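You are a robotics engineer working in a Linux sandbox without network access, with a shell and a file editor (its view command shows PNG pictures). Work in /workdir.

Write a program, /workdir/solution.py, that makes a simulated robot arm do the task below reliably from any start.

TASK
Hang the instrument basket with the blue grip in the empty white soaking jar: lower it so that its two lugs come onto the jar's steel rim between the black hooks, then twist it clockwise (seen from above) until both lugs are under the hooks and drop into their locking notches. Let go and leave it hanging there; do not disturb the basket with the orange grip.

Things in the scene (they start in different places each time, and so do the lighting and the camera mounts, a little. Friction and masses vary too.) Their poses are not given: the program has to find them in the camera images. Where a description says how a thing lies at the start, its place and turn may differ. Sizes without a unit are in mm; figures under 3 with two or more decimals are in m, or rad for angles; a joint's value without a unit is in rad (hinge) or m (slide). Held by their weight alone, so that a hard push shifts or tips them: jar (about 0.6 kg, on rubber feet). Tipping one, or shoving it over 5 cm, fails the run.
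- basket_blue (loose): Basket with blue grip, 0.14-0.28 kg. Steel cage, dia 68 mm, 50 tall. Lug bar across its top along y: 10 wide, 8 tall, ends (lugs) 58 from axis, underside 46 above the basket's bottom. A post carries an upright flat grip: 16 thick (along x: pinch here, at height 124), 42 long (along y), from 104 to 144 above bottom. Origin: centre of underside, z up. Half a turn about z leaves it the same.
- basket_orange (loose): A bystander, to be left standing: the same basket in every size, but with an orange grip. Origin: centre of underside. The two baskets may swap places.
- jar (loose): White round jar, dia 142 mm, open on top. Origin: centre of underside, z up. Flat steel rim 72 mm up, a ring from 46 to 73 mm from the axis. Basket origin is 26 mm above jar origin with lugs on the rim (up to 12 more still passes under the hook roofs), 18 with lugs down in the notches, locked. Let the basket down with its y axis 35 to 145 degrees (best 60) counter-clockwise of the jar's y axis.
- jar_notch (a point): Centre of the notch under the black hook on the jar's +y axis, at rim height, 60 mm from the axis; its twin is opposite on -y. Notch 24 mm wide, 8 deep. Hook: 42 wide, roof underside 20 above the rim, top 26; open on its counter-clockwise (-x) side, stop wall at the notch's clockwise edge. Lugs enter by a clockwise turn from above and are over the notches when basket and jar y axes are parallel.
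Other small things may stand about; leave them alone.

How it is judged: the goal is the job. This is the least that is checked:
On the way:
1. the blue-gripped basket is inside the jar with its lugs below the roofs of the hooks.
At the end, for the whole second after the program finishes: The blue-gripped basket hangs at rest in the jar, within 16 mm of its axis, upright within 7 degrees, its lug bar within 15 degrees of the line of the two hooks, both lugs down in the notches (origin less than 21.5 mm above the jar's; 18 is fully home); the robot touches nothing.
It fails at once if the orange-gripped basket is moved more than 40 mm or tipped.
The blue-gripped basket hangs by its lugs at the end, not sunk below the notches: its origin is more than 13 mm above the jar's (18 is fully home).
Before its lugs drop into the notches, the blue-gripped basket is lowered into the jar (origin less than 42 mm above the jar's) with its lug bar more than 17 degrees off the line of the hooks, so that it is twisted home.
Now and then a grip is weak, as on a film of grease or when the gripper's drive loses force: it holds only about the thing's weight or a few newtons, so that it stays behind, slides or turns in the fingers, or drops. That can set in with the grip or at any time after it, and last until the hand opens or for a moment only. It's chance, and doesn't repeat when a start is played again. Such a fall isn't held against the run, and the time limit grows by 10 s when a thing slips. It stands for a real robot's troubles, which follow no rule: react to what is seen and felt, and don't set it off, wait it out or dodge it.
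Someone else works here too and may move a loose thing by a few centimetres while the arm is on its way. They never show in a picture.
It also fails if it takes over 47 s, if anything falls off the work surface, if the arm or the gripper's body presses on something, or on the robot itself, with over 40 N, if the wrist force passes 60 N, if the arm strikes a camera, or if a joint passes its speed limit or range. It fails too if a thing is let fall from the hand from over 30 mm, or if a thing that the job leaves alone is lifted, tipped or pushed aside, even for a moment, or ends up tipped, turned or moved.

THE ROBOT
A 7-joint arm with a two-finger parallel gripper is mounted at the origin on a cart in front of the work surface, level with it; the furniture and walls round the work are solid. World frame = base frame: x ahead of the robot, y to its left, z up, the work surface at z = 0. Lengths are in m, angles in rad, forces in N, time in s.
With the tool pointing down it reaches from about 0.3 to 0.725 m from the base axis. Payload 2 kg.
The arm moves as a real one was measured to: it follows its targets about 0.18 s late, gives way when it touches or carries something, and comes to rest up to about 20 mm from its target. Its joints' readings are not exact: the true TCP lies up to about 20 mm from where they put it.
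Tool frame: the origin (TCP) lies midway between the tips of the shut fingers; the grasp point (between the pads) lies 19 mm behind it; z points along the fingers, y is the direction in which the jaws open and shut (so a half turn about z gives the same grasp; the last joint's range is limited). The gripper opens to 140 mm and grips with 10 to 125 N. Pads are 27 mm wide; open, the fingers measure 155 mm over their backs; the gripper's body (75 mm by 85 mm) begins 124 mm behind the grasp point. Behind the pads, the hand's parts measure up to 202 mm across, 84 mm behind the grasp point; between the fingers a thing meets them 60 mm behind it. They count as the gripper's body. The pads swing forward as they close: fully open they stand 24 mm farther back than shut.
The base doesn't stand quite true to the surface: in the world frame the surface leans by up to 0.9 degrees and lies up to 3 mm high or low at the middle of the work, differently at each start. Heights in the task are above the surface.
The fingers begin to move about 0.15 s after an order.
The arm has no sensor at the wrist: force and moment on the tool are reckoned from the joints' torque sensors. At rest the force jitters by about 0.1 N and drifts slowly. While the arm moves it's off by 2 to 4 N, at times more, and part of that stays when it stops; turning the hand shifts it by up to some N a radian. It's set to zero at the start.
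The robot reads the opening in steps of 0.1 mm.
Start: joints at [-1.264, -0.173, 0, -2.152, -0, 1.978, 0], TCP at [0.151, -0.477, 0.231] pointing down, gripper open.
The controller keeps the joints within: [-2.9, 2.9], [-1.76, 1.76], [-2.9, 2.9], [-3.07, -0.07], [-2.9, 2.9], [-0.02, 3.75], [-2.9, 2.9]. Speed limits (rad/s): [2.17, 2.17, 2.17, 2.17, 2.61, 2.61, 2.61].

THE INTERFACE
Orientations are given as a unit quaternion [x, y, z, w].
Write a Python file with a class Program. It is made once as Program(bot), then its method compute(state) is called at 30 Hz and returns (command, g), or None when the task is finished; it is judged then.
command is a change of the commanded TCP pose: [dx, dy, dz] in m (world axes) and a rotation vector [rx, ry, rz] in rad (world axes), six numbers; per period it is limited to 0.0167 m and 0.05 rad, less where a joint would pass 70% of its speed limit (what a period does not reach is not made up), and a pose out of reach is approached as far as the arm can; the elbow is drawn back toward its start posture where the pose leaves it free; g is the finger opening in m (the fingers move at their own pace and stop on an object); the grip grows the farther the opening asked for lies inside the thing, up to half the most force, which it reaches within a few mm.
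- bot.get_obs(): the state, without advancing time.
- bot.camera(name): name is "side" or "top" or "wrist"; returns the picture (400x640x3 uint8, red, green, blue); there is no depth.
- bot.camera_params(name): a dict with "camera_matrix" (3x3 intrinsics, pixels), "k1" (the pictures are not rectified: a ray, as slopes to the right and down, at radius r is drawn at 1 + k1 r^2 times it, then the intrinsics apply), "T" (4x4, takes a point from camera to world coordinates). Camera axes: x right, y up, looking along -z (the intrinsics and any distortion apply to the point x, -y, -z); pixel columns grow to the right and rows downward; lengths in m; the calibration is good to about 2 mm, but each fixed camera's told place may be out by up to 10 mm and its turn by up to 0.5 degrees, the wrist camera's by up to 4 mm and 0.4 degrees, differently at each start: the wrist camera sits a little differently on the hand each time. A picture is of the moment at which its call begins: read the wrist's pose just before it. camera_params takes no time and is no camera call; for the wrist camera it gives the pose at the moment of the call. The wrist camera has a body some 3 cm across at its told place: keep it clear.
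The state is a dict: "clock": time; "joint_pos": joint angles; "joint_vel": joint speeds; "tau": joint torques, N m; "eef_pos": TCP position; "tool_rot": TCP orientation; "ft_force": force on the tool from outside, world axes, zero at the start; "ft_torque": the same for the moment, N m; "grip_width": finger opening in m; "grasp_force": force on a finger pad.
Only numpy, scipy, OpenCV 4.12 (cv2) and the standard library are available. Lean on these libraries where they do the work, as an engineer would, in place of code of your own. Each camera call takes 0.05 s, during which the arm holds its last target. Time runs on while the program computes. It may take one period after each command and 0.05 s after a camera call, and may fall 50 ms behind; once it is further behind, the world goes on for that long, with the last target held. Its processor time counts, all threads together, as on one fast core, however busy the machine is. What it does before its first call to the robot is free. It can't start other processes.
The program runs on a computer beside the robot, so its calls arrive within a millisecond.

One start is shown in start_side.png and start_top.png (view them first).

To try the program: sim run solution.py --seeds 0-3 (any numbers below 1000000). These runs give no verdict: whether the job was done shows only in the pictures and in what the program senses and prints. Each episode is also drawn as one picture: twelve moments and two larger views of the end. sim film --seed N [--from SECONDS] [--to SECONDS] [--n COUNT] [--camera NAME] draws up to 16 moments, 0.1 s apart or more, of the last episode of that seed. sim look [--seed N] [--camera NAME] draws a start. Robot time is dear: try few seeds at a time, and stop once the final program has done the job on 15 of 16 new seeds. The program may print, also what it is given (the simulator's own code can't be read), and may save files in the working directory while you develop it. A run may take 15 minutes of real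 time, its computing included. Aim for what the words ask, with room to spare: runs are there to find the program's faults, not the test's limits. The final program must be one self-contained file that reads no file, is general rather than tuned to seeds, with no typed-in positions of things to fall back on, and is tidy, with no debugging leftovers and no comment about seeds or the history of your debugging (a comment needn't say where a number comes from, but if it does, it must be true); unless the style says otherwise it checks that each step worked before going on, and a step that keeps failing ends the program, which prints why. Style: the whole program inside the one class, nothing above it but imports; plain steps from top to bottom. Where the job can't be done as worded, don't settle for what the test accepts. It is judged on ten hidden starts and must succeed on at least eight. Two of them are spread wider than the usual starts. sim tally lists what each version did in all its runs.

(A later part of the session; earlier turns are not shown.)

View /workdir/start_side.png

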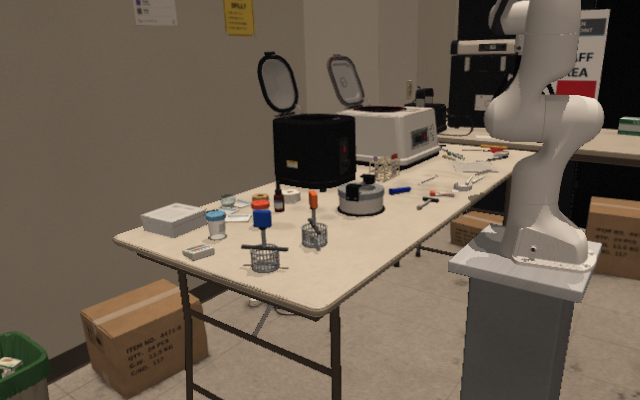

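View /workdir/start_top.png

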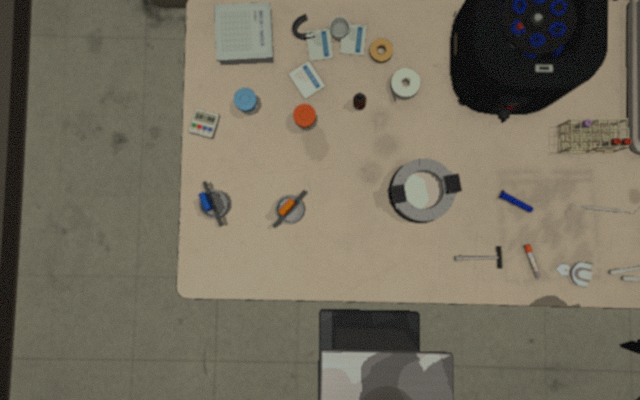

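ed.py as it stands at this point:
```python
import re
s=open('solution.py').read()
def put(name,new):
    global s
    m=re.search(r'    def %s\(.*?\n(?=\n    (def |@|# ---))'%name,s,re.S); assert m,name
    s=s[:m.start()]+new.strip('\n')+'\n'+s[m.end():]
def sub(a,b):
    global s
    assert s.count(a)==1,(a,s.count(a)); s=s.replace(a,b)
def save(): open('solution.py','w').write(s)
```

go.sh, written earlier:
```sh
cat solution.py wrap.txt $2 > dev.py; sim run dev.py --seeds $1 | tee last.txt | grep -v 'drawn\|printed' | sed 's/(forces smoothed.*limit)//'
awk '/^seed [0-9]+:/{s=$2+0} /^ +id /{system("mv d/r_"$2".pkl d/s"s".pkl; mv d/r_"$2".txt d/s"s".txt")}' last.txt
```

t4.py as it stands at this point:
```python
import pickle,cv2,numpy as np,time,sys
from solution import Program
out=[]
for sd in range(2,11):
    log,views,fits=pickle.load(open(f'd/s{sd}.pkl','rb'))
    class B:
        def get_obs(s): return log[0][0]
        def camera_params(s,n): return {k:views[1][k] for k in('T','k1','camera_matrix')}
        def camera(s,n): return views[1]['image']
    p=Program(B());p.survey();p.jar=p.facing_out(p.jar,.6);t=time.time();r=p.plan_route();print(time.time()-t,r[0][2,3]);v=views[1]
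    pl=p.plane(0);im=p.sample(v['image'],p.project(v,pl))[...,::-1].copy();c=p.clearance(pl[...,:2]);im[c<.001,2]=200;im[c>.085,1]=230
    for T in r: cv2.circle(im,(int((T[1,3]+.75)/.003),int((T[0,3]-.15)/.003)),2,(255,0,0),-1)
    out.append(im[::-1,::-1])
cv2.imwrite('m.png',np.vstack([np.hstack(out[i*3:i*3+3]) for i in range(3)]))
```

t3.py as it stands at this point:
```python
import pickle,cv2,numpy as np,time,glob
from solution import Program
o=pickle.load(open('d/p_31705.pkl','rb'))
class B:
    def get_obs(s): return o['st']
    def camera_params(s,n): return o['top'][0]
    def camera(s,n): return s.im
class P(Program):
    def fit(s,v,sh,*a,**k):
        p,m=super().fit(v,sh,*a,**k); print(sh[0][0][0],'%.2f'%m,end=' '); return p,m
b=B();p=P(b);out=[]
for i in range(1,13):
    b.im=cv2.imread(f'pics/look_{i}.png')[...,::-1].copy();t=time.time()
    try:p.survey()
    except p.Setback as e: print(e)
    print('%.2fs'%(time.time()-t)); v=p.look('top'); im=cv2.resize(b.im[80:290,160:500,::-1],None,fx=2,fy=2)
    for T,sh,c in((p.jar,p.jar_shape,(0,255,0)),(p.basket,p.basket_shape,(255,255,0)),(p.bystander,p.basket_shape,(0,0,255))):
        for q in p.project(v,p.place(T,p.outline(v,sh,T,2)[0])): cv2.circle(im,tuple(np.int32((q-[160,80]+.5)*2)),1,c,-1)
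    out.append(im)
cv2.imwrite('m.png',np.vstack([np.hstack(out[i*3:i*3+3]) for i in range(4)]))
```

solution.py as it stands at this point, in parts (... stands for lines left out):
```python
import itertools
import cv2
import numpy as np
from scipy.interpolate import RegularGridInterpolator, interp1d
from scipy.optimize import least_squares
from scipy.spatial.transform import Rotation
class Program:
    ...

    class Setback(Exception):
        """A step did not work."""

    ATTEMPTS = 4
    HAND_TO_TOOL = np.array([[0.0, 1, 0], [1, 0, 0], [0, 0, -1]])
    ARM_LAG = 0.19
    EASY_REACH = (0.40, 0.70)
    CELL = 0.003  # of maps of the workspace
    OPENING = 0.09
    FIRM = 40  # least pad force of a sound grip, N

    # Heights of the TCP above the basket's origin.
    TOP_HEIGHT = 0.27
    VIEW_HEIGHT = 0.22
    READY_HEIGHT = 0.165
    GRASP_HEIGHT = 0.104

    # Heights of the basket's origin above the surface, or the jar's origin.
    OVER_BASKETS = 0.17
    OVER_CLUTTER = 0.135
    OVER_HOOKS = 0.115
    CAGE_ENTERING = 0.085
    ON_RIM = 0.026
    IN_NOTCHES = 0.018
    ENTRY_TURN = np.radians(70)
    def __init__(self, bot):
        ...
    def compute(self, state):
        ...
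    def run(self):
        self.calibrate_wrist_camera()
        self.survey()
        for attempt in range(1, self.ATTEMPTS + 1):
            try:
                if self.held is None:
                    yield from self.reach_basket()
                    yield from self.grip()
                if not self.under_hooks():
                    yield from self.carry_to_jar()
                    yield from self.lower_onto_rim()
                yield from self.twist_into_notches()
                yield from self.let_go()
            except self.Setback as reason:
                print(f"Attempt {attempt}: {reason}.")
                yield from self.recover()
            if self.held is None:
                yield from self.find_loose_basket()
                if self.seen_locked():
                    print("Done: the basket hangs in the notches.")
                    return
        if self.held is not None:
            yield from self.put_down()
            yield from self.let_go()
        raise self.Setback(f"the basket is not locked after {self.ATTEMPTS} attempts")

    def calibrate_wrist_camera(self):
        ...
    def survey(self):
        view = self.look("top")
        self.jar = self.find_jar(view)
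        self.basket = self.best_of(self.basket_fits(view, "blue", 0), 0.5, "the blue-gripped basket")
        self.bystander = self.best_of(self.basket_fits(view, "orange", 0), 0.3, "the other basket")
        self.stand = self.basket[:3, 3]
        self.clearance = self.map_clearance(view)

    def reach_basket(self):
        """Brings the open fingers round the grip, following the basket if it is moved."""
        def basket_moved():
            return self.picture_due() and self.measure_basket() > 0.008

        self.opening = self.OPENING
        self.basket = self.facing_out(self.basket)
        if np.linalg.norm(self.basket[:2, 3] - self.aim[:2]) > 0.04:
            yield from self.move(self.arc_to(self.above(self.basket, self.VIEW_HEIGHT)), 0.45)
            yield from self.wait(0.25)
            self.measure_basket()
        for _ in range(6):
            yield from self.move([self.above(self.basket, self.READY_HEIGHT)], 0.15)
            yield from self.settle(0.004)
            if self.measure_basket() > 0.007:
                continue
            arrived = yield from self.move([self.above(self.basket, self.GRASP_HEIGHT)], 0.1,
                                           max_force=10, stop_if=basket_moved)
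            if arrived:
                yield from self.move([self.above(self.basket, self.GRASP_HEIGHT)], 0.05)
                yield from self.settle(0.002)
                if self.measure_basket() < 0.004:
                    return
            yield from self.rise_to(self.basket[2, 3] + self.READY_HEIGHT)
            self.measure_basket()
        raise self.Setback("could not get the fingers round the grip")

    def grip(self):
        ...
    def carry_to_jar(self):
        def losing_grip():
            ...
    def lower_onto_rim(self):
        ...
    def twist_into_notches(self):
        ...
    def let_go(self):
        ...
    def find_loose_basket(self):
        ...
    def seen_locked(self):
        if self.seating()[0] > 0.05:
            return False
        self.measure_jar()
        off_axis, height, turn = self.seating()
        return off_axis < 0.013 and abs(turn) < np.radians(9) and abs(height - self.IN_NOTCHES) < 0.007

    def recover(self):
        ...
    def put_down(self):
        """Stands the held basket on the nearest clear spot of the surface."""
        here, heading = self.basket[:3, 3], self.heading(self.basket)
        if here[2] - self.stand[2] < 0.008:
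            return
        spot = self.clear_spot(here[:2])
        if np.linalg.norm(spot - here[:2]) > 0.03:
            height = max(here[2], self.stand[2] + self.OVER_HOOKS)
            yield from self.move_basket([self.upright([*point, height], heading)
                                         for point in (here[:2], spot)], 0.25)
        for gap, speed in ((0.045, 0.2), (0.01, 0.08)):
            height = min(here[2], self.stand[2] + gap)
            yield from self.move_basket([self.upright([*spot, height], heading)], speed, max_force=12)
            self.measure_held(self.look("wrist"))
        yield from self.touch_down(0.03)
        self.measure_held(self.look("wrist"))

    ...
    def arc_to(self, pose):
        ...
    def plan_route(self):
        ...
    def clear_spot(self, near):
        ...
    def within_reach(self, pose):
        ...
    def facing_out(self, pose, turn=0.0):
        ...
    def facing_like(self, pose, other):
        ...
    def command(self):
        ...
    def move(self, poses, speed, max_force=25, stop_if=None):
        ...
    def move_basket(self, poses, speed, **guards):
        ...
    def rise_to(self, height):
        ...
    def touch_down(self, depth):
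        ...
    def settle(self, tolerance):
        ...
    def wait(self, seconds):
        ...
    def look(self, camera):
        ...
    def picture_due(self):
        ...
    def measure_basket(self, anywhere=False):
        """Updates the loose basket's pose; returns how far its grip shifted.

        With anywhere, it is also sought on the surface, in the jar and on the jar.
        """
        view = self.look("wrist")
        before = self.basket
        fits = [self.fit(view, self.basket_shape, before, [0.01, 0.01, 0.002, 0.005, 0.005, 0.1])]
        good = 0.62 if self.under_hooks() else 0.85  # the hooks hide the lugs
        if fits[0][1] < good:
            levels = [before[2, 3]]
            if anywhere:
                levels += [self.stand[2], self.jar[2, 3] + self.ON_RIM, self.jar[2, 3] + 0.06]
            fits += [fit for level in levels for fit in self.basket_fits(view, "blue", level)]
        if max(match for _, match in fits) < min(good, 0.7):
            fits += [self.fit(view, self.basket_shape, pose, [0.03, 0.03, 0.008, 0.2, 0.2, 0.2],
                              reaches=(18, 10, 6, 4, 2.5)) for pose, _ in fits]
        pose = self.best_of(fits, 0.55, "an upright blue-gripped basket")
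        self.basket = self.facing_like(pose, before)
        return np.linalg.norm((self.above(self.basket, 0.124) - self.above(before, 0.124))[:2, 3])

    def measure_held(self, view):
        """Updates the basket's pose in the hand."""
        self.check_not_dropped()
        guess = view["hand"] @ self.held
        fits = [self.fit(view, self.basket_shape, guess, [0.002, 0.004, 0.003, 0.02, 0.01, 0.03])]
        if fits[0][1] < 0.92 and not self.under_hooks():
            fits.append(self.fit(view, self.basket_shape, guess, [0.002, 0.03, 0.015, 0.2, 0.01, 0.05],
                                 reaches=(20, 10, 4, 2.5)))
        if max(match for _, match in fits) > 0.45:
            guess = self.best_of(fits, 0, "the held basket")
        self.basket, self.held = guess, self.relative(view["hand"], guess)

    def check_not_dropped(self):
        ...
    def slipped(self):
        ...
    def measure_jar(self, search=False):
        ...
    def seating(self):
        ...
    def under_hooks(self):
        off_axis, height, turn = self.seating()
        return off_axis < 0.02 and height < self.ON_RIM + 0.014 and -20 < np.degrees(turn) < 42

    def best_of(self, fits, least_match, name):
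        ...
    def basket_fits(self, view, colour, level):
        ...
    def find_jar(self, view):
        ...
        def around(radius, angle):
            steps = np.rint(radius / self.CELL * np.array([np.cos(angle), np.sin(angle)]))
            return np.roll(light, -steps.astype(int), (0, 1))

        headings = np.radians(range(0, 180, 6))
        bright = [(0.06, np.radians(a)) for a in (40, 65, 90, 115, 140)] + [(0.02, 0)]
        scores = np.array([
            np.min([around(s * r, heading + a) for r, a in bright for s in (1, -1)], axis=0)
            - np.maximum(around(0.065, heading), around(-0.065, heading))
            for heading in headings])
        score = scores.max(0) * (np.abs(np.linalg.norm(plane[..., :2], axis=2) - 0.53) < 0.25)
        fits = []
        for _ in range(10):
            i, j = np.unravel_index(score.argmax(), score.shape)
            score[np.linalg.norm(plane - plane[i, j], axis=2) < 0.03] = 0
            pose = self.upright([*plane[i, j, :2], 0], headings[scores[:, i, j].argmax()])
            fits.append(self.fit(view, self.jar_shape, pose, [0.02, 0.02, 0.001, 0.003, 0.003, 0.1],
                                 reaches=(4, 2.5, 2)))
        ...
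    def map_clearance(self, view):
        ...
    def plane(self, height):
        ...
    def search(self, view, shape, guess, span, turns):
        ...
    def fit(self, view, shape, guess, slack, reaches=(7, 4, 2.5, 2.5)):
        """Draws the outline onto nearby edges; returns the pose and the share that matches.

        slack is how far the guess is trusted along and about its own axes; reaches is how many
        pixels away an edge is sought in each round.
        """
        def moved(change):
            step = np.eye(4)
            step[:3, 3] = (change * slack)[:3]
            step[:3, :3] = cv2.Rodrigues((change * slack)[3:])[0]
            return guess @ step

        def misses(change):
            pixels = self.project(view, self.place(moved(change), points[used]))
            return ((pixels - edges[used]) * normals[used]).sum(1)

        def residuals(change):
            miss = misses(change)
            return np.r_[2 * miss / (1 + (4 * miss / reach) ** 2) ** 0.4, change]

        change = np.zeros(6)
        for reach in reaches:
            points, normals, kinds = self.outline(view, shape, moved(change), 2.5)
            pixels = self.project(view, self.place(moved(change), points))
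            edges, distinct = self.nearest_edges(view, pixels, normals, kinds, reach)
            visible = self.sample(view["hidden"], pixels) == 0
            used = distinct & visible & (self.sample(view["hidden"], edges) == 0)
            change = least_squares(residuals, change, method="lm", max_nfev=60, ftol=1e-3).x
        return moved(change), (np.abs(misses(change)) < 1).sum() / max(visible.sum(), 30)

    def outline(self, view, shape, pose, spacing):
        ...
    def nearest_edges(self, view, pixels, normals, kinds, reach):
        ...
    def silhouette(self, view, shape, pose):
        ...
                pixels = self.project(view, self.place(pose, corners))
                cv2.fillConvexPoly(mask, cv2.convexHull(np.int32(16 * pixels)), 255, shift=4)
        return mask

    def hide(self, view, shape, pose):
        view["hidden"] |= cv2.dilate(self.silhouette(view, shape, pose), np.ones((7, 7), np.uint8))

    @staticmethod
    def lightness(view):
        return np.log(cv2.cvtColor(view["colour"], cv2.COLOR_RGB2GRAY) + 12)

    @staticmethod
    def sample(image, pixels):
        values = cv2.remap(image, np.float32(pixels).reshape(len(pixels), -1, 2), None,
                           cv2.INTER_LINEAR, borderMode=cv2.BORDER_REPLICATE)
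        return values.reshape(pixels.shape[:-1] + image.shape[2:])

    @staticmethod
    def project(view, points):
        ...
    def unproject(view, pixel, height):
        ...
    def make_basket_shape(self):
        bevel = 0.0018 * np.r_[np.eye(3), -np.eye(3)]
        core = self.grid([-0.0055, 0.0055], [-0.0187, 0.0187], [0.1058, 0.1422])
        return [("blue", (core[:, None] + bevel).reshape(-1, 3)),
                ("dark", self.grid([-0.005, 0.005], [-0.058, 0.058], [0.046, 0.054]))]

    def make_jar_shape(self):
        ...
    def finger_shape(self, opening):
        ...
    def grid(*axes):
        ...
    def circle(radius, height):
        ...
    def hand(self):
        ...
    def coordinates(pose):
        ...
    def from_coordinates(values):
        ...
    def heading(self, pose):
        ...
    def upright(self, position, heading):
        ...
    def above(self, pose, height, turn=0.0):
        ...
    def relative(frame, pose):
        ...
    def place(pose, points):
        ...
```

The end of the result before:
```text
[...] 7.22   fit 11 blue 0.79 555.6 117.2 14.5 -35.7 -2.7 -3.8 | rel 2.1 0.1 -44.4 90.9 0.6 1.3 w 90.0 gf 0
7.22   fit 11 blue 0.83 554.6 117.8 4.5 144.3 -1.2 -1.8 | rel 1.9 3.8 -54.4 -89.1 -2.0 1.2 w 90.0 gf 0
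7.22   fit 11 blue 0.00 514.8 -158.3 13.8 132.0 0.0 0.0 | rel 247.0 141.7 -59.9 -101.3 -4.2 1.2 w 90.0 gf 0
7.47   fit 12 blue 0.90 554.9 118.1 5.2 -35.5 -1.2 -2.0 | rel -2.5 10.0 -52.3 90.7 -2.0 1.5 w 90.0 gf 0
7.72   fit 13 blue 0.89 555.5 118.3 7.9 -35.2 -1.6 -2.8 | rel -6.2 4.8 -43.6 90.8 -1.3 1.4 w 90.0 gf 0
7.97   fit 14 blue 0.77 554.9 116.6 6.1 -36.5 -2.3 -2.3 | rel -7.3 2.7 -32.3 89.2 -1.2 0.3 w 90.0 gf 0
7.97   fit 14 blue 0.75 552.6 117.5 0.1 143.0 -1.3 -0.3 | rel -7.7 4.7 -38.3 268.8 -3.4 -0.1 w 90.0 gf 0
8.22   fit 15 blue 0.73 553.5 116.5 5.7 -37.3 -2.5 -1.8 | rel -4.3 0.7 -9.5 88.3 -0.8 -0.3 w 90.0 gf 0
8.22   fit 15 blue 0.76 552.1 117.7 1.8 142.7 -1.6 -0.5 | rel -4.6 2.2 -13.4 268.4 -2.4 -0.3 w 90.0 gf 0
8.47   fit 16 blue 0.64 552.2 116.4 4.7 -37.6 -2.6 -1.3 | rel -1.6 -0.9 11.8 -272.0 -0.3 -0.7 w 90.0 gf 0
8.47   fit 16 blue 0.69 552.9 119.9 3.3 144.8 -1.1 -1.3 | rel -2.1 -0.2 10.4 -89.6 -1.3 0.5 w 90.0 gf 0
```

```bash
cd /workdir; cat > t5.py <<'E'
import pickle,cv2,numpy as np,sys
from solution import Program
log,views,fits=pickle.load(open(f'd/s{sys.argv[1]}.pkl','rb'))
class B:
    def get_obs(s): return log[0][0]
p=Program(B());out=[]
for n in map(int,sys.argv[2:]):
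    v=views[n];v['image']=cv2.imdecode(v['jpg'],1);v['colour']=v['image'].astype('f');v['hidden']=np.zeros((400,640),'uint8')
    T=[f for f in fits if f[0]==n][0][2]
    im=cv2.resize((255*(v['image'][120:320,280:390,::-1]/255)**.6).astype('uint8'),None,fx=4,fy=4,interpolation=cv2.INTER_CUBIC);raw=im.copy()
    P,N,K=p.outline(v,p.basket_shape,T,2.5);px=p.project(v,p.place(T,P));e,ok=p.nearest_edges(v,px,N,K,4)
    for q in px: cv2.circle(im,tuple(np.int32((q-[280,120]+.5)*4)),1,(255,255,255),-1)
    for q in e[ok]: cv2.circle(im,tuple(np.int32((q-[280,120]+.5)*4)),2,(0,255,0),-1)
    out.append(np.vstack([raw,im]))
cv2.imwrite('m.png',np.hstack(out))
E
python3 t5.py 20 4 7 9 16
```

View /workdir/m.png

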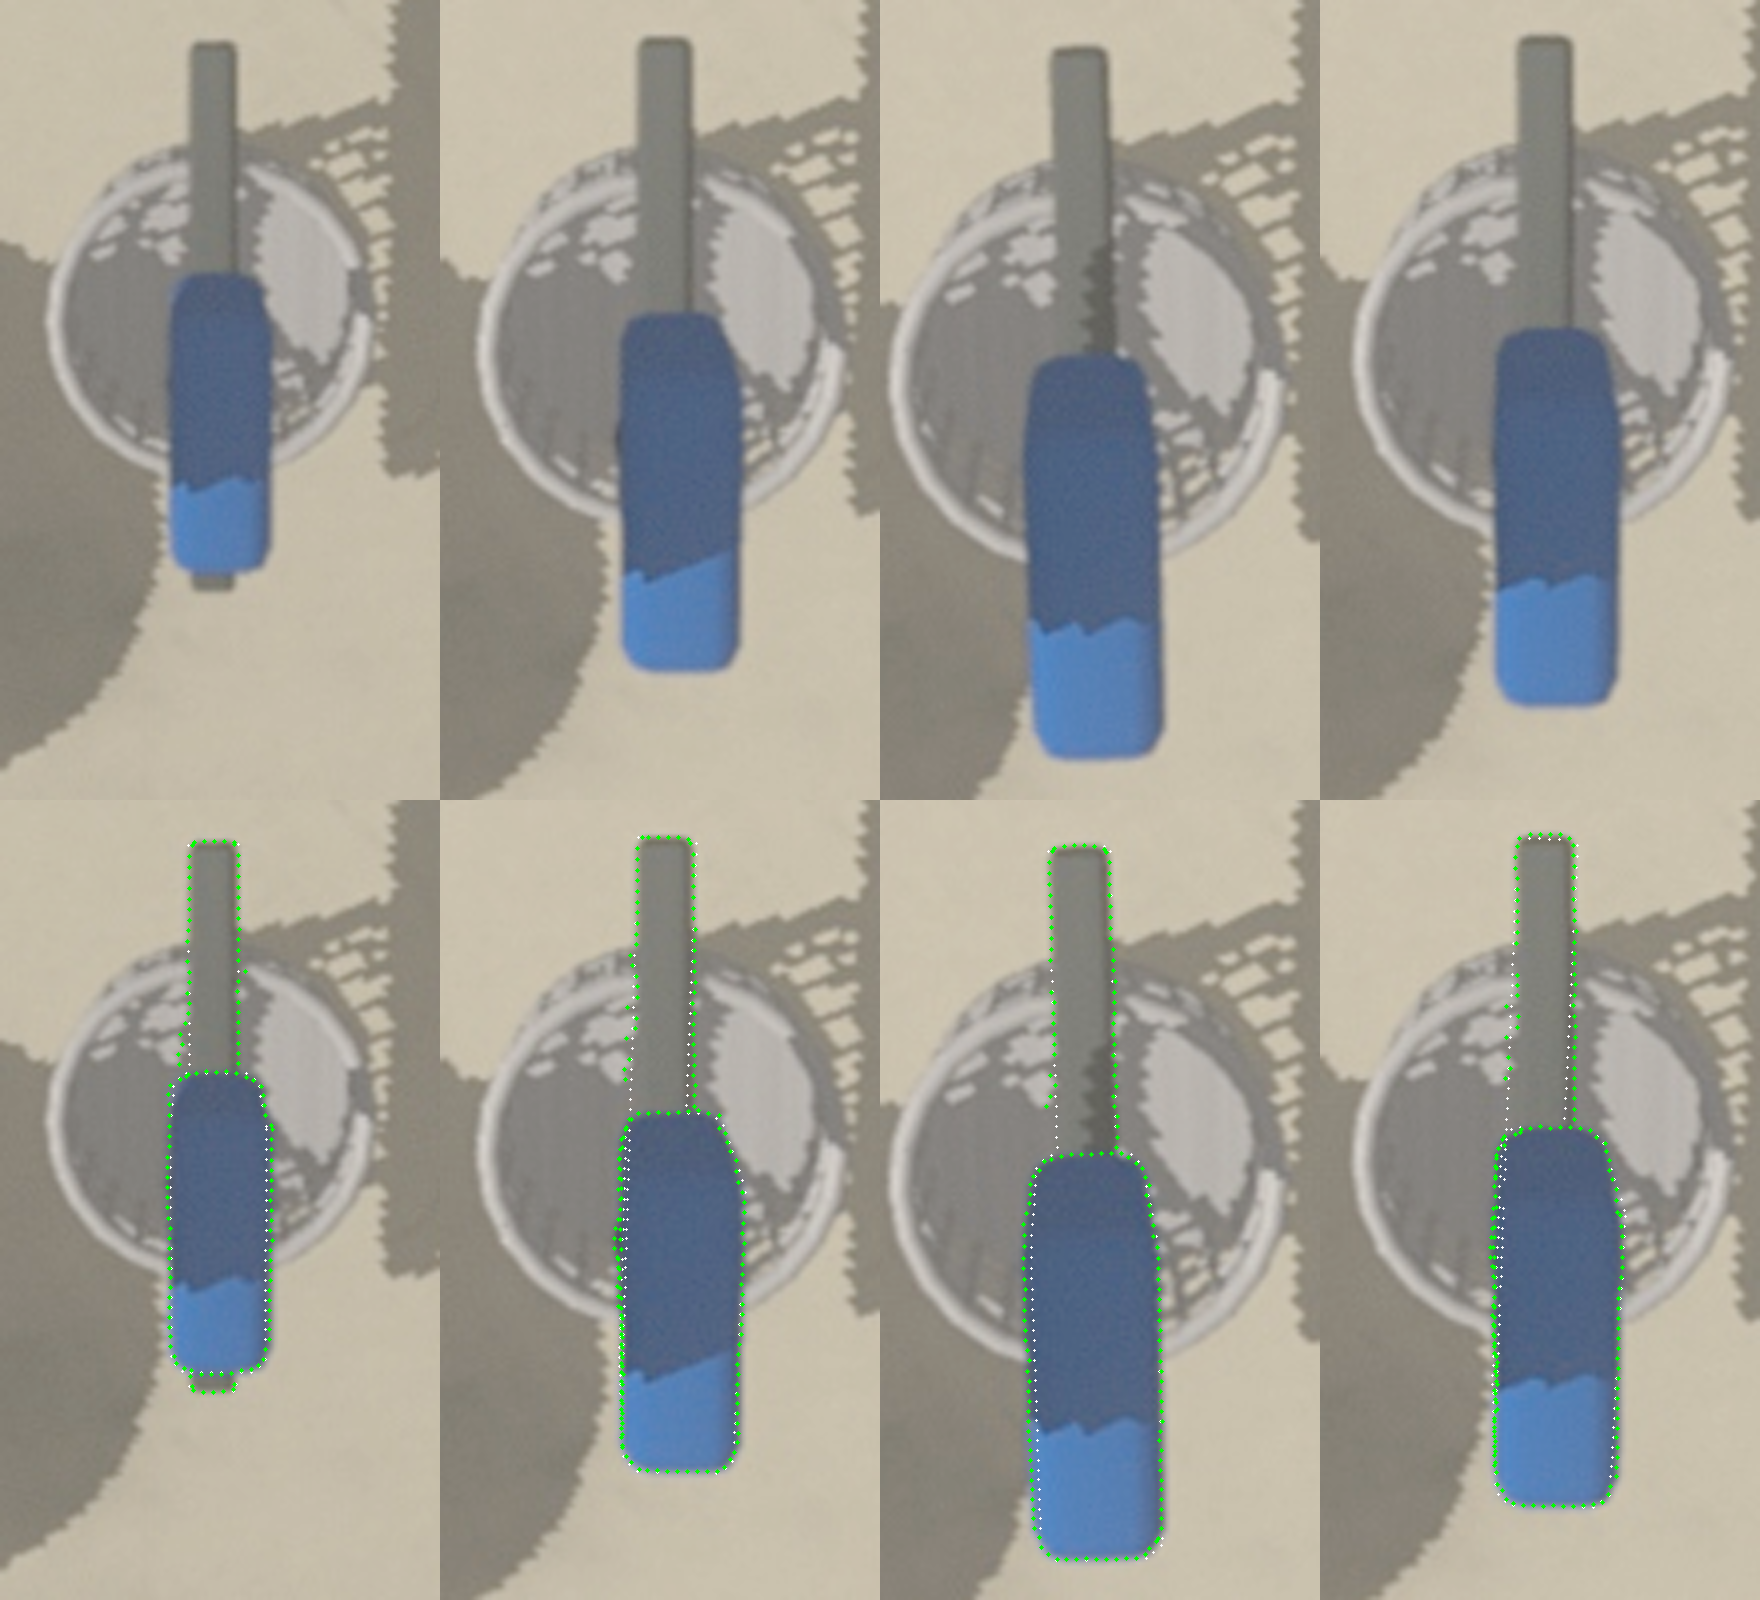

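```bash
cd /workdir; cp solution.py v2.py; python3 - <<'E'
from ed import *
sub("return ((pixels - edges[used]) * normals[used]).sum(1)","return ((pixels - edges[used]) * normals[used]).sum(1) / blur[used]")
sub("""        change = np.zeros(6)
""","""        # Shading moves the edge of a grip's colour by most of a millimetre.
        distance = np.linalg.norm((view["T"] - self.above(guess, 0.124))[:3, 3])
        grip_blur = max(1, 0.0009 * view["camera_matrix"][0, 0] / distance)
        change = np.zeros(6)
""")
sub("""            visible = self.sample(view["hidden"], pixels) == 0
""","""            blur = np.where(kinds == "blue", grip_blur, 1)
            visible = self.sample(view["hidden"], pixels) == 0
""")
sub("[-0.0055, 0.0055], [-0.0187, 0.0187]","[-0.0058, 0.0058], [-0.0188, 0.0188]")
import ed
ed.s=ed.s.replace("0.124)","self.GRIP_MIDDLE)")
sub("    OPENING = 0.09\n","    GRIP_MIDDLE = 0.124  # above the basket's origin\n    OPENING = 0.09\n")
sub("""        return np.linalg.norm((self.above(self.basket, self.GRIP_MIDDLE) - self.above(before, self.GRIP_MIDDLE))[:2, 3])
""","""        return np.linalg.norm((self.at_grip(self.basket) - self.at_grip(before))[:2, 3])
""")
sub("self.above(self.first_held, self.GRIP_MIDDLE), self.above(self.held, self.GRIP_MIDDLE)","self.at_grip(self.first_held), self.at_grip(self.held)")
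sub("self.above(guess, self.GRIP_MIDDLE)","self.at_grip(guess)")
sub("""    @staticmethod
    def relative(""","""    def at_grip(self, basket):
        return self.above(basket, self.GRIP_MIDDLE)

    @staticmethod
    def relative(""")
sub("    TOP_HEIGHT = 0.27\n","")
sub("    EASY_REACH = (0.40, 0.70)\n","    EASY_REACH = (0.40, 0.70)\n    TOP_HEIGHT = 0.27  # of the TCP, for looking about\n")
sub("""            spot = None""" if False else "        self.basket = self.facing_out(self.basket)\n","        self.basket = self.facing_out(self.basket)\n")
save()
E
cat > t6.py <<'E'
import pickle,cv2,numpy as np,v2,solution
for mod in(v2,solution):
  for sd in (2,3,4,5,6,7,8,9,10,20,23,24,26,27):
    log,views,fits=pickle.load(open(f'd/s{sd}.pkl','rb'))
    class B:
        def get_obs(s): return log[0][0]
    p=mod.Program(B());r=[];T=None
    for v in views[3:]:
        if v['w']<.05: break
        if 'jpg' in v: v['image']=cv2.imdecode(v['jpg'],1)
        v['colour']=v['image'].astype('f');v['hidden']=np.zeros((400,640),'uint8')
        G=max([f for f in fits if f[0]==v['n']],key=lambda f:f[3])[2]
        if T is None or np.linalg.norm((G-T)[:2,3])>.006:T=G
        T,m=p.fit(v,p.basket_shape,T,[0.01, 0.01, 0.002, 0.005, 0.005, 0.1]);r.append([m,T[2,3]*1e3,np.degrees(np.arctan(T[1,0]/T[0,0]))])
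    r=np.array(r);print(sd,'min match %.2f z %.1f+-%.1f yaw sd %.2f'%(r[:,0].min(),r[:,1].mean(),r[:,1].std(),r[:,2].std()))
  print()
E
python3 t6.py; awk 'length>100' solution.py
```

```text
2 min match 0.89 z 5.8+-0.6 yaw sd 0.19
3 min match 0.91 z 0.0+-0.2 yaw sd 0.23
4 min match 0.81 z 4.0+-0.5 yaw sd 0.48
5 min match 0.90 z 0.8+-0.3 yaw sd 0.24
6 min match 0.81 z 3.0+-0.6 yaw sd 0.39
7 min match 0.82 z 6.7+-1.1 yaw sd 0.12
8 min match 0.89 z 1.6+-1.2 yaw sd 0.17
9 min match 0.85 z 4.1+-2.2 yaw sd 0.42
10 min match 0.60 z 5.4+-0.4 yaw sd 0.63
20 min match 0.69 z 8.3+-3.0 yaw sd 0.30
23 min match 0.76 z 3.6+-0.5 yaw sd 0.39
24 min match 0.93 z 3.7+-0.5 yaw sd 0.12
26 min match 0.75 z -2.5+-2.1 yaw sd 0.37
27 min match 0.81 z 4.6+-1.0 yaw sd 0.23

2 min match 0.93 z 3.3+-0.4 yaw sd 0.12
3 min match 0.97 z -1.6+-0.5 yaw sd 0.09
4 min match 0.92 z 2.6+-0.5 yaw sd 0.11
5 min match 0.98 z -1.3+-0.4 yaw sd 0.08
6 min match 0.83 z 1.8+-0.9 yaw sd 0.20
7 min match 0.98 z 4.7+-0.4 yaw sd 0.10
8 min match 0.91 z -0.9+-0.4 yaw sd 0.08
9 min match 0.89 z 1.2+-0.4 yaw sd 0.13
10 min match 0.97 z 5.3+-0.4 yaw sd 0.11
20 min match 0.90 z 4.0+-0.4 yaw sd 0.22
23 min match 0.93 z 2.0+-0.6 yaw sd 0.19
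24 min match 0.93 z 0.7+-0.9 yaw sd 0.07
26 min match 0.84 z -5.0+-1.8 yaw sd 0.30
27 min match 0.89 z 2.2+-0.7 yaw sd 0.18

        self.basket = self.best_of(self.basket_fits(view, "blue", 0), 0.5, "the blue-gripped basket")
        return off_axis < 0.013 and abs(turn) < np.radians(9) and abs(height - self.IN_NOTCHES) < 0.007
            yield from self.move_basket([self.upright([*spot, height], heading)], speed, max_force=12)
            fits.append(self.fit(view, self.basket_shape, guess, [0.002, 0.03, 0.015, 0.2, 0.01, 0.05],
        bounds = {"blue": ((100, 85, 35), (125, 255, 255)), "orange": ((4, 130, 35), (22, 255, 255))}
        colour = cv2.GaussianBlur(self.sample(view["colour"], self.project(view, plane)), (0, 0), 0.8)
    # its edge looks: "dark", "blue" or "orange" inside, any change for a "ring", none for a "cover".
```

```bash
cd /workdir; python3 - <<'E'
from ed import *
sub("fits[0][1] < 0.92","fits[0][1] < 0.95")
sub("good = 0.62 if self.under_hooks() else 0.85","good = 0.7 if self.under_hooks() else 0.87")
sub("< min(good, 0.7)","< 0.7")
sub('''        pose = self.best_of(fits, 0.55, "an upright''','''        fits = [(pose, match) for pose, match in fits if pose[2, 2] > np.cos(np.radians(22))]
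        pose = self.best_of(fits, 0.6, "an upright''')
sub('0.5, "the blue-gripped basket")','0.5, "the blue grip")')
sub('0.3, "the other basket")','0.3, "the orange grip")')
sub("        return off_axis < 0.013 and abs(turn) < np.radians(9) and abs(height - self.IN_NOTCHES) < 0.007\n","        return (off_axis < 0.013 and abs(turn) < np.radians(7)\n                and abs(height - self.IN_NOTCHES) < 0.007)\n")
sub("""            height = min(here[2], self.stand[2] + gap)
            yield from self.move_basket([self.upright([*spot, height], heading)], speed, max_force=12)
""","""            goal = self.upright([*spot, min(here[2], self.stand[2] + gap)], heading)
            yield from self.move_basket([goal], speed, max_force=12)
""")
sub("""guess, [0.002, 0.03, 0.015, 0.2, 0.01, 0.05],
                                 reaches""","""guess,
                                 [0.002, 0.03, 0.015, 0.2, 0.01, 0.05], reaches""")
sub('(125, 255, 255)), "orange"','(125, 255, 255)),\n                  "orange"')
sub("""        colour = cv2.GaussianBlur(self.sample(view["colour"], self.project(view, plane)), (0, 0), 0.8)
""","""        colour = self.sample(view["colour"], self.project(view, plane))
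        colour = cv2.GaussianBlur(colour, (0, 0), 0.8)
""")
sub('''any change for a "ring", none for a "cover".''','''any change for a "ring". A "cover" only\n    # hides what lies behind it.''')
sub('''                    print("Done: the basket hangs in the notches.")
''','''                    off_axis, height, turn = self.seating()
                    print(f"Locked: {1000 * off_axis:.0f} mm off the axis, {1000 * height:.0f} mm "
                          f"up, {abs(np.degrees(turn)):.0f} degrees off the hooks.")
''')
save()
E
python3 t3.py | cut -c70-; sim run solution.py --seeds 100-107 | tee a.txt | grep -v 'drawn\|printed' | sed 's/(forces smoothed.*limit)//'
```

```text
 b 0.74 b 0.26 o 0.21 o 0.77 0.33s
 b 0.24 b 0.74 o 0.18 o 0.09 o 0.76 0.33s
 b 0.81 b 0.34 o 0.11 o 0.86 0.31s
 b 0.78 b 0.31 o 0.12 o 0.75 0.30s
 b 0.77 b 0.25 o 0.12 o 0.86 0.30s
 b 0.22 b 0.72 o 0.09 o 0.80 0.28s
 b 0.24 b 0.89 o 0.11 o 0.77 0.27s
 b 0.27 b 0.75 o 0.12 o 0.82 0.28s
 b 0.27 b 0.72 o 0.11 o 0.84 0.30s
 b 0.20 b 0.39 b 0.85 o 0.23 o 0.75 0.32s
 b 0.84 b 0.29 o 0.16 o 0.71 0.32s
 b 0.05 b 0.79 b 0.19 o 0.11 o 0.96 0.31s
seed 100: ran (25.87 s, 0.4 s of it while the program computed)
  peaks : {'wrist_N': 4.71, 'joint_speed': 0.42}
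    Locked: 3 mm off the axis, 17 mm up, 0 degrees off the hooks.
seed 101: ran (1.6 s, 0.2 s of it while the program computed)
  peaks : {'wrist_N': 0.05, 'joint_speed': 0.0}
    Stopped: the jar is not seen.
seed 102: ran (24.06 s, 0.44 s of it while the program computed)
  peaks : {'wrist_N': 5.72, 'joint_speed': 0.42}; upsets: ['basket_blue was moved 26 mm at 3.2 s']
    Locked: 2 mm off the axis, 15 mm up, 1 degrees off the hooks.
seed 103: ran (24.81 s, 0.39 s of it while the program computed)
  peaks : {'wrist_N': 6.65, 'joint_speed': 0.42}; upsets: ['basket_blue was moved 18 mm at 3.5 s']
    Locked: 4 mm off the axis, 16 mm up, 0 degrees off the hooks.
seed 104: ran (23.72 s, 0.4 s of it while the program computed)
  peaks : {'wrist_N': 6.26, 'joint_speed': 0.41}
    Locked: 2 mm off the axis, 18 mm up, 0 degrees off the hooks.
seed 105: ran (24.79 s, 0.44 s of it while the program computed)
  peaks : {'wrist_N': 6.28, 'joint_speed': 0.42}; upsets: ['basket_blue was moved 29 mm at 5.1 s']
    Locked: 2 mm off the axis, 14 mm up, 0 degrees off the hooks.
seed 106: ran (22.33 s, 0.42 s of it while the program computed)
  peaks : {'wrist_N': 6.09, 'joint_speed': 0.42}
    Locked: 1 mm off the axis, 18 mm up, 1 degrees off the hooks.
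seed 107: ran (25.69 s, 0.49 s of it while the program computed)
  peaks : {'wrist_N': 7.4, 'joint_speed': 0.42}
    Locked: 3 mm off the axis, 13 mm up, 1 degrees off the hooks.
8 run
```

```bash
cd /workdir; bash go.sh 101; cat d/s101.txt; python3 -c "
import pickle,cv2,numpy as np,solution
log,views,fits=pickle.load(open('d/s101.pkl','rb'))
class B:
    def get_obs(s): return log[0][0]
p=solution.Program(B());v=views[1];v['hidden']=np.zeros((400,640),'uint8');im=cv2.resize(cv2.imdecode(v['jpg'],1)[...,::-1],None,fx=3,fy=3)
for n,_,T,m in fits[1:]:
  for q in p.project(v,p.place(T,p.outline(v,p.jar_shape,T,2)[0])): cv2.circle(im,tuple(np.int32((q+.5)*3)),1,(0,255,0),-1)
cv2.imwrite('m.png',im)"
```

View /workdir/m.png

```text
seed 101: ran (1.72 s, 0.23 s of it while the program computed)
  peaks : {'wrist_N': 0.05, 'joint_speed': 0.0}
    Stopped: the jar is not seen.
    id 959570  t 0.0
1 run
0.00   fit 0 dark 0.67 152.7 -478.4 229.1 -72.4 0.3 0.1 | rel -1.1 2.4 0.4 90.0 -0.0 -0.0 w 139.9 gf 0
0.05   fit 1 jar 0.22 670.9 -184.5 -0.1 -193.2 0.0 0.0 | rel  w 139.9 gf 0
0.05   fit 1 jar 0.33 595.5 -83.1 0.2 93.6 -0.0 -0.0 | rel  w 139.9 gf 0
0.05   fit 1 jar 0.15 565.4 -206.3 0.0 44.9 0.0 -0.0 | rel  w 139.9 gf 0
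0.05   fit 1 jar 0.18 159.0 -515.7 -0.1 -231.2 -0.0 0.0 | rel  w 139.9 gf 0
0.05   fit 1 jar 0.10 653.8 -210.6 -0.0 144.2 -0.0 0.0 | rel  w 139.9 gf 0
0.05   fit 1 jar 0.18 169.4 -545.1 -0.0 -243.0 -0.0 -0.0 | rel  w 139.9 gf 0
0.05   fit 1 jar 0.16 676.1 -150.1 0.0 -182.8 -0.0 0.0 | rel  w 139.9 gf 0
0.05   fit 1 jar 0.11 691.8 -17.9 0.0 4.1 0.0 -0.0 | rel  w 139.9 gf 0
0.05   fit 1 jar 0.14 595.8 198.8 -0.0 166.8 0.0 -0.0 | rel  w 139.9 gf 0
0.05   fit 1 jar 0.09 449.0 -280.6 0.0 145.7 0.0 -0.0 | rel  w 139.9 gf 0
```

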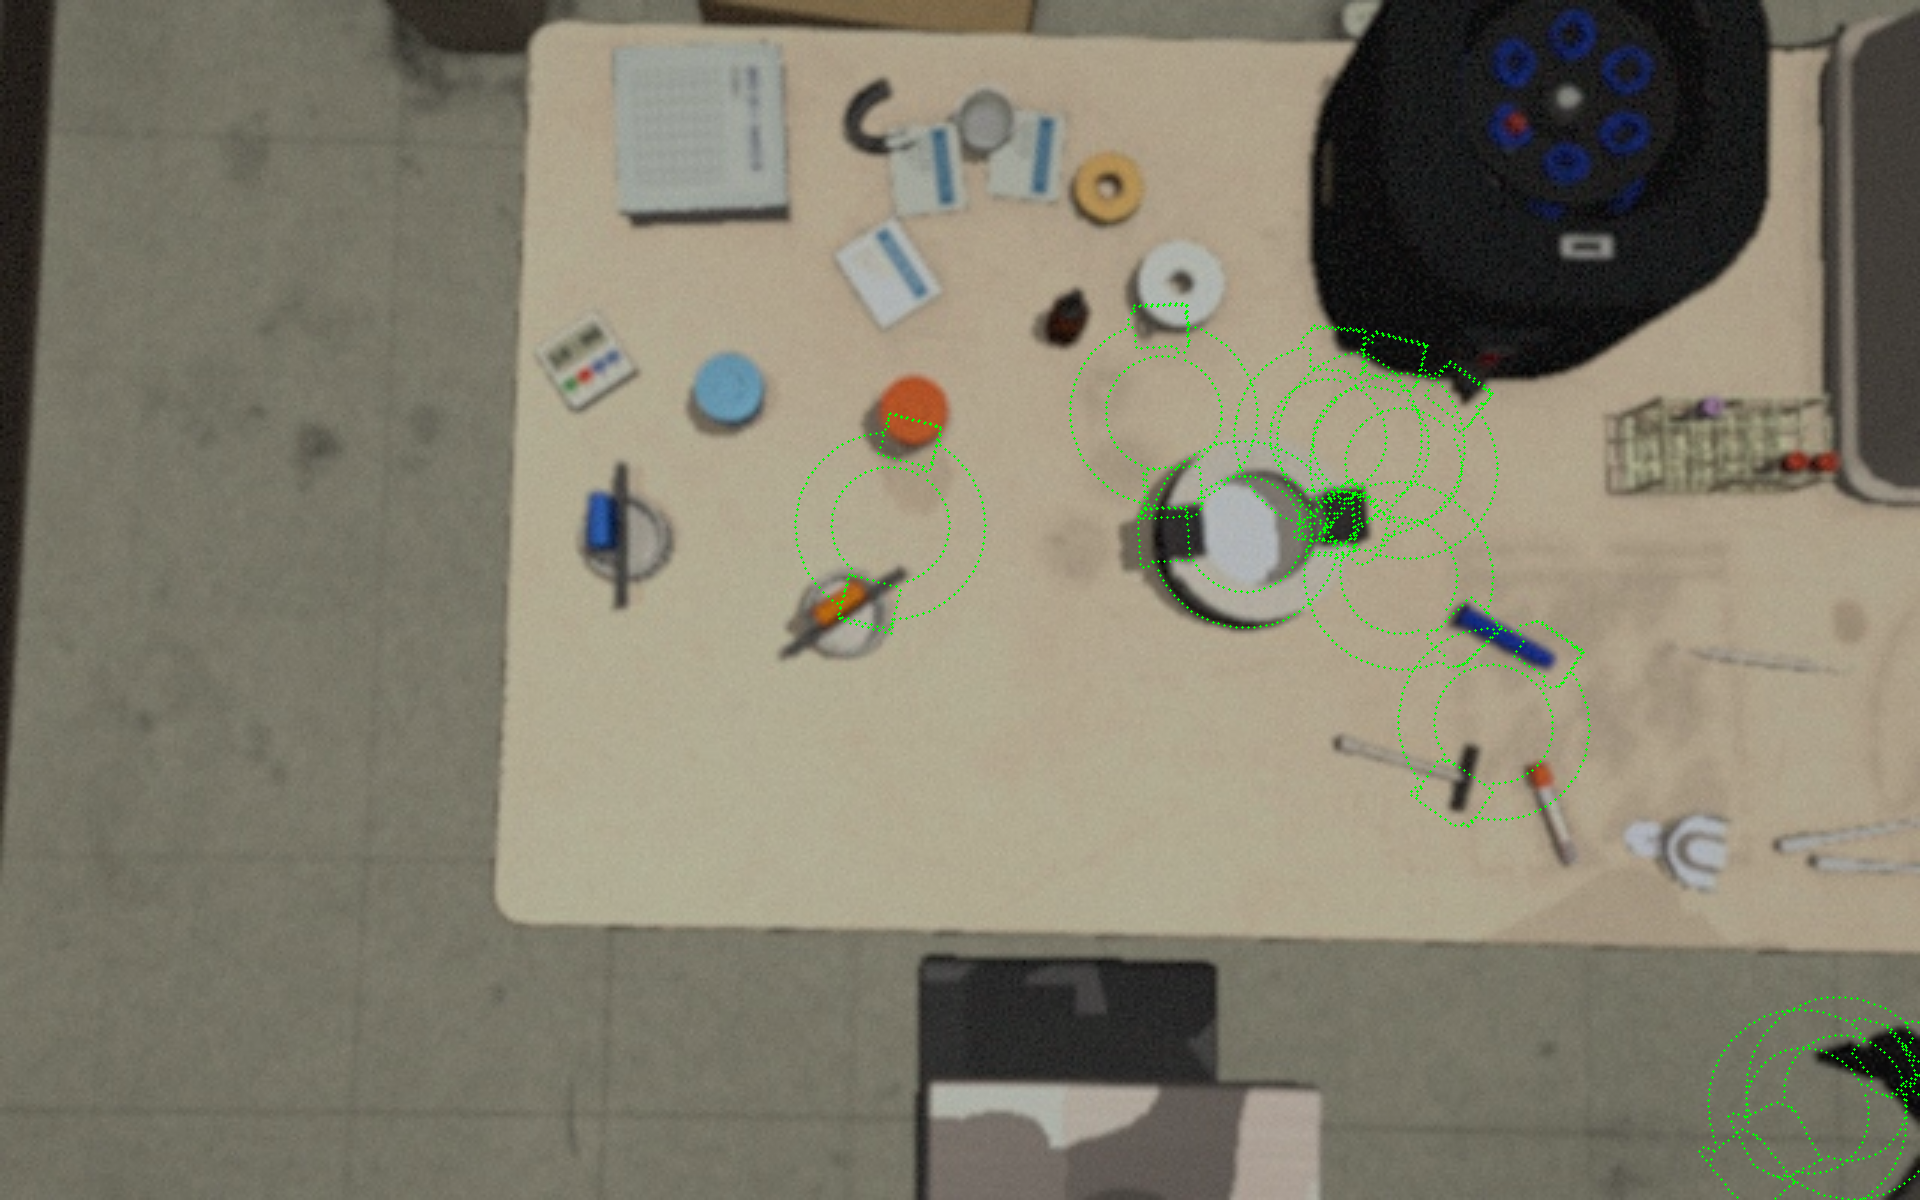

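```bash
cd /workdir; python3 - <<'E'
from ed import *
sub("""headings[scores[:, i, j].argmax()])
""","""headings[scores[:, i, j].argmax()])
            pose = self.search(view, self.jar_shape, pose, 0.021, np.radians(range(-15, 16, 5)))
""")
sub("reaches=(4, 2.5, 2)))","reaches=(2.5, 2)))")
sub("""        return (off_axis < 0.013 and abs(turn) < np.radians(7)
                and abs(height - self.IN_NOTCHES) < 0.007)
""","""        return (off_axis < 0.013 and abs(turn) < np.radians(7)
                and -0.01 < height - self.IN_NOTCHES < 0.005)
""")
save()
E
rm -f looks.txt; for i in 101 $(seq 300 339); do sim look --seed $i --camera top | awk '{print $NF}' >> looks.txt; done
cat > t7.py <<'E'
import pickle,cv2,numpy as np
from solution import Program
o=pickle.load(open('d/p_31705.pkl','rb'))
class B:
    def get_obs(s): return o['st']
    def camera_params(s,n): return o['top'][0]
    def camera(s,n): return s.im
res={}
class P(Program):
    def best_of(s,f,l,n):
        m=[x[1] for x in f];res.setdefault(n,[]).append((sorted(m)[::-1]+[0,0])[:2]+[np.argmax(m)]); return super().best_of(f,l,n)
b=B();p=P(b);out=[]
for f in open('looks.txt').read().split()+[f'pics/look_{i}.png' for i in range(1,13)]:
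    b.im=cv2.imread(f)[...,::-1].copy()
    try:p.survey()
    except Exception as e: print(f,e)
    v=p.look('top'); im=b.im[90:290,160:500,::-1].copy()
    for T,sh,c in((p.jar,p.jar_shape,(0,255,0)),(p.basket,p.basket_shape,(255,255,0)),(p.bystander,p.basket_shape,(0,0,255))):
        for q in p.project(v,p.place(T,p.outline(v,sh,T,2)[0])): cv2.circle(im,tuple(np.int32(q-[160,90]+.5)),0,c,-1)
    for T in p.plan_route(): cv2.circle(im,tuple(np.int32(p.project(v,T[:3,3]*[1,1,0])-[160,90]+.5)),1,(255,0,255),-1)
    out.append(im)
for n,r in res.items(): r=np.array(r);print(n,np.sort(r[:,0])[:4].round(2),np.sort(r[:,1])[-3:].round(2),r[:,2].max())
cv2.imwrite('m.png',np.vstack([np.hstack(out[i*6:i*6+6]) for i in range(7)]))
E
python3 t7.py
```

View /workdir/m.png

```text
the jar [0.42 0.58 0.59 0.61] [0.38 0.41 0.43] 3.0
the blue grip [0.54 0.61 0.64 0.66] [0.41 0.41 0.42] 2.0
the orange grip [0.59 0.61 0.62 0.62] [0.36 0.36 0.38] 2.0
```

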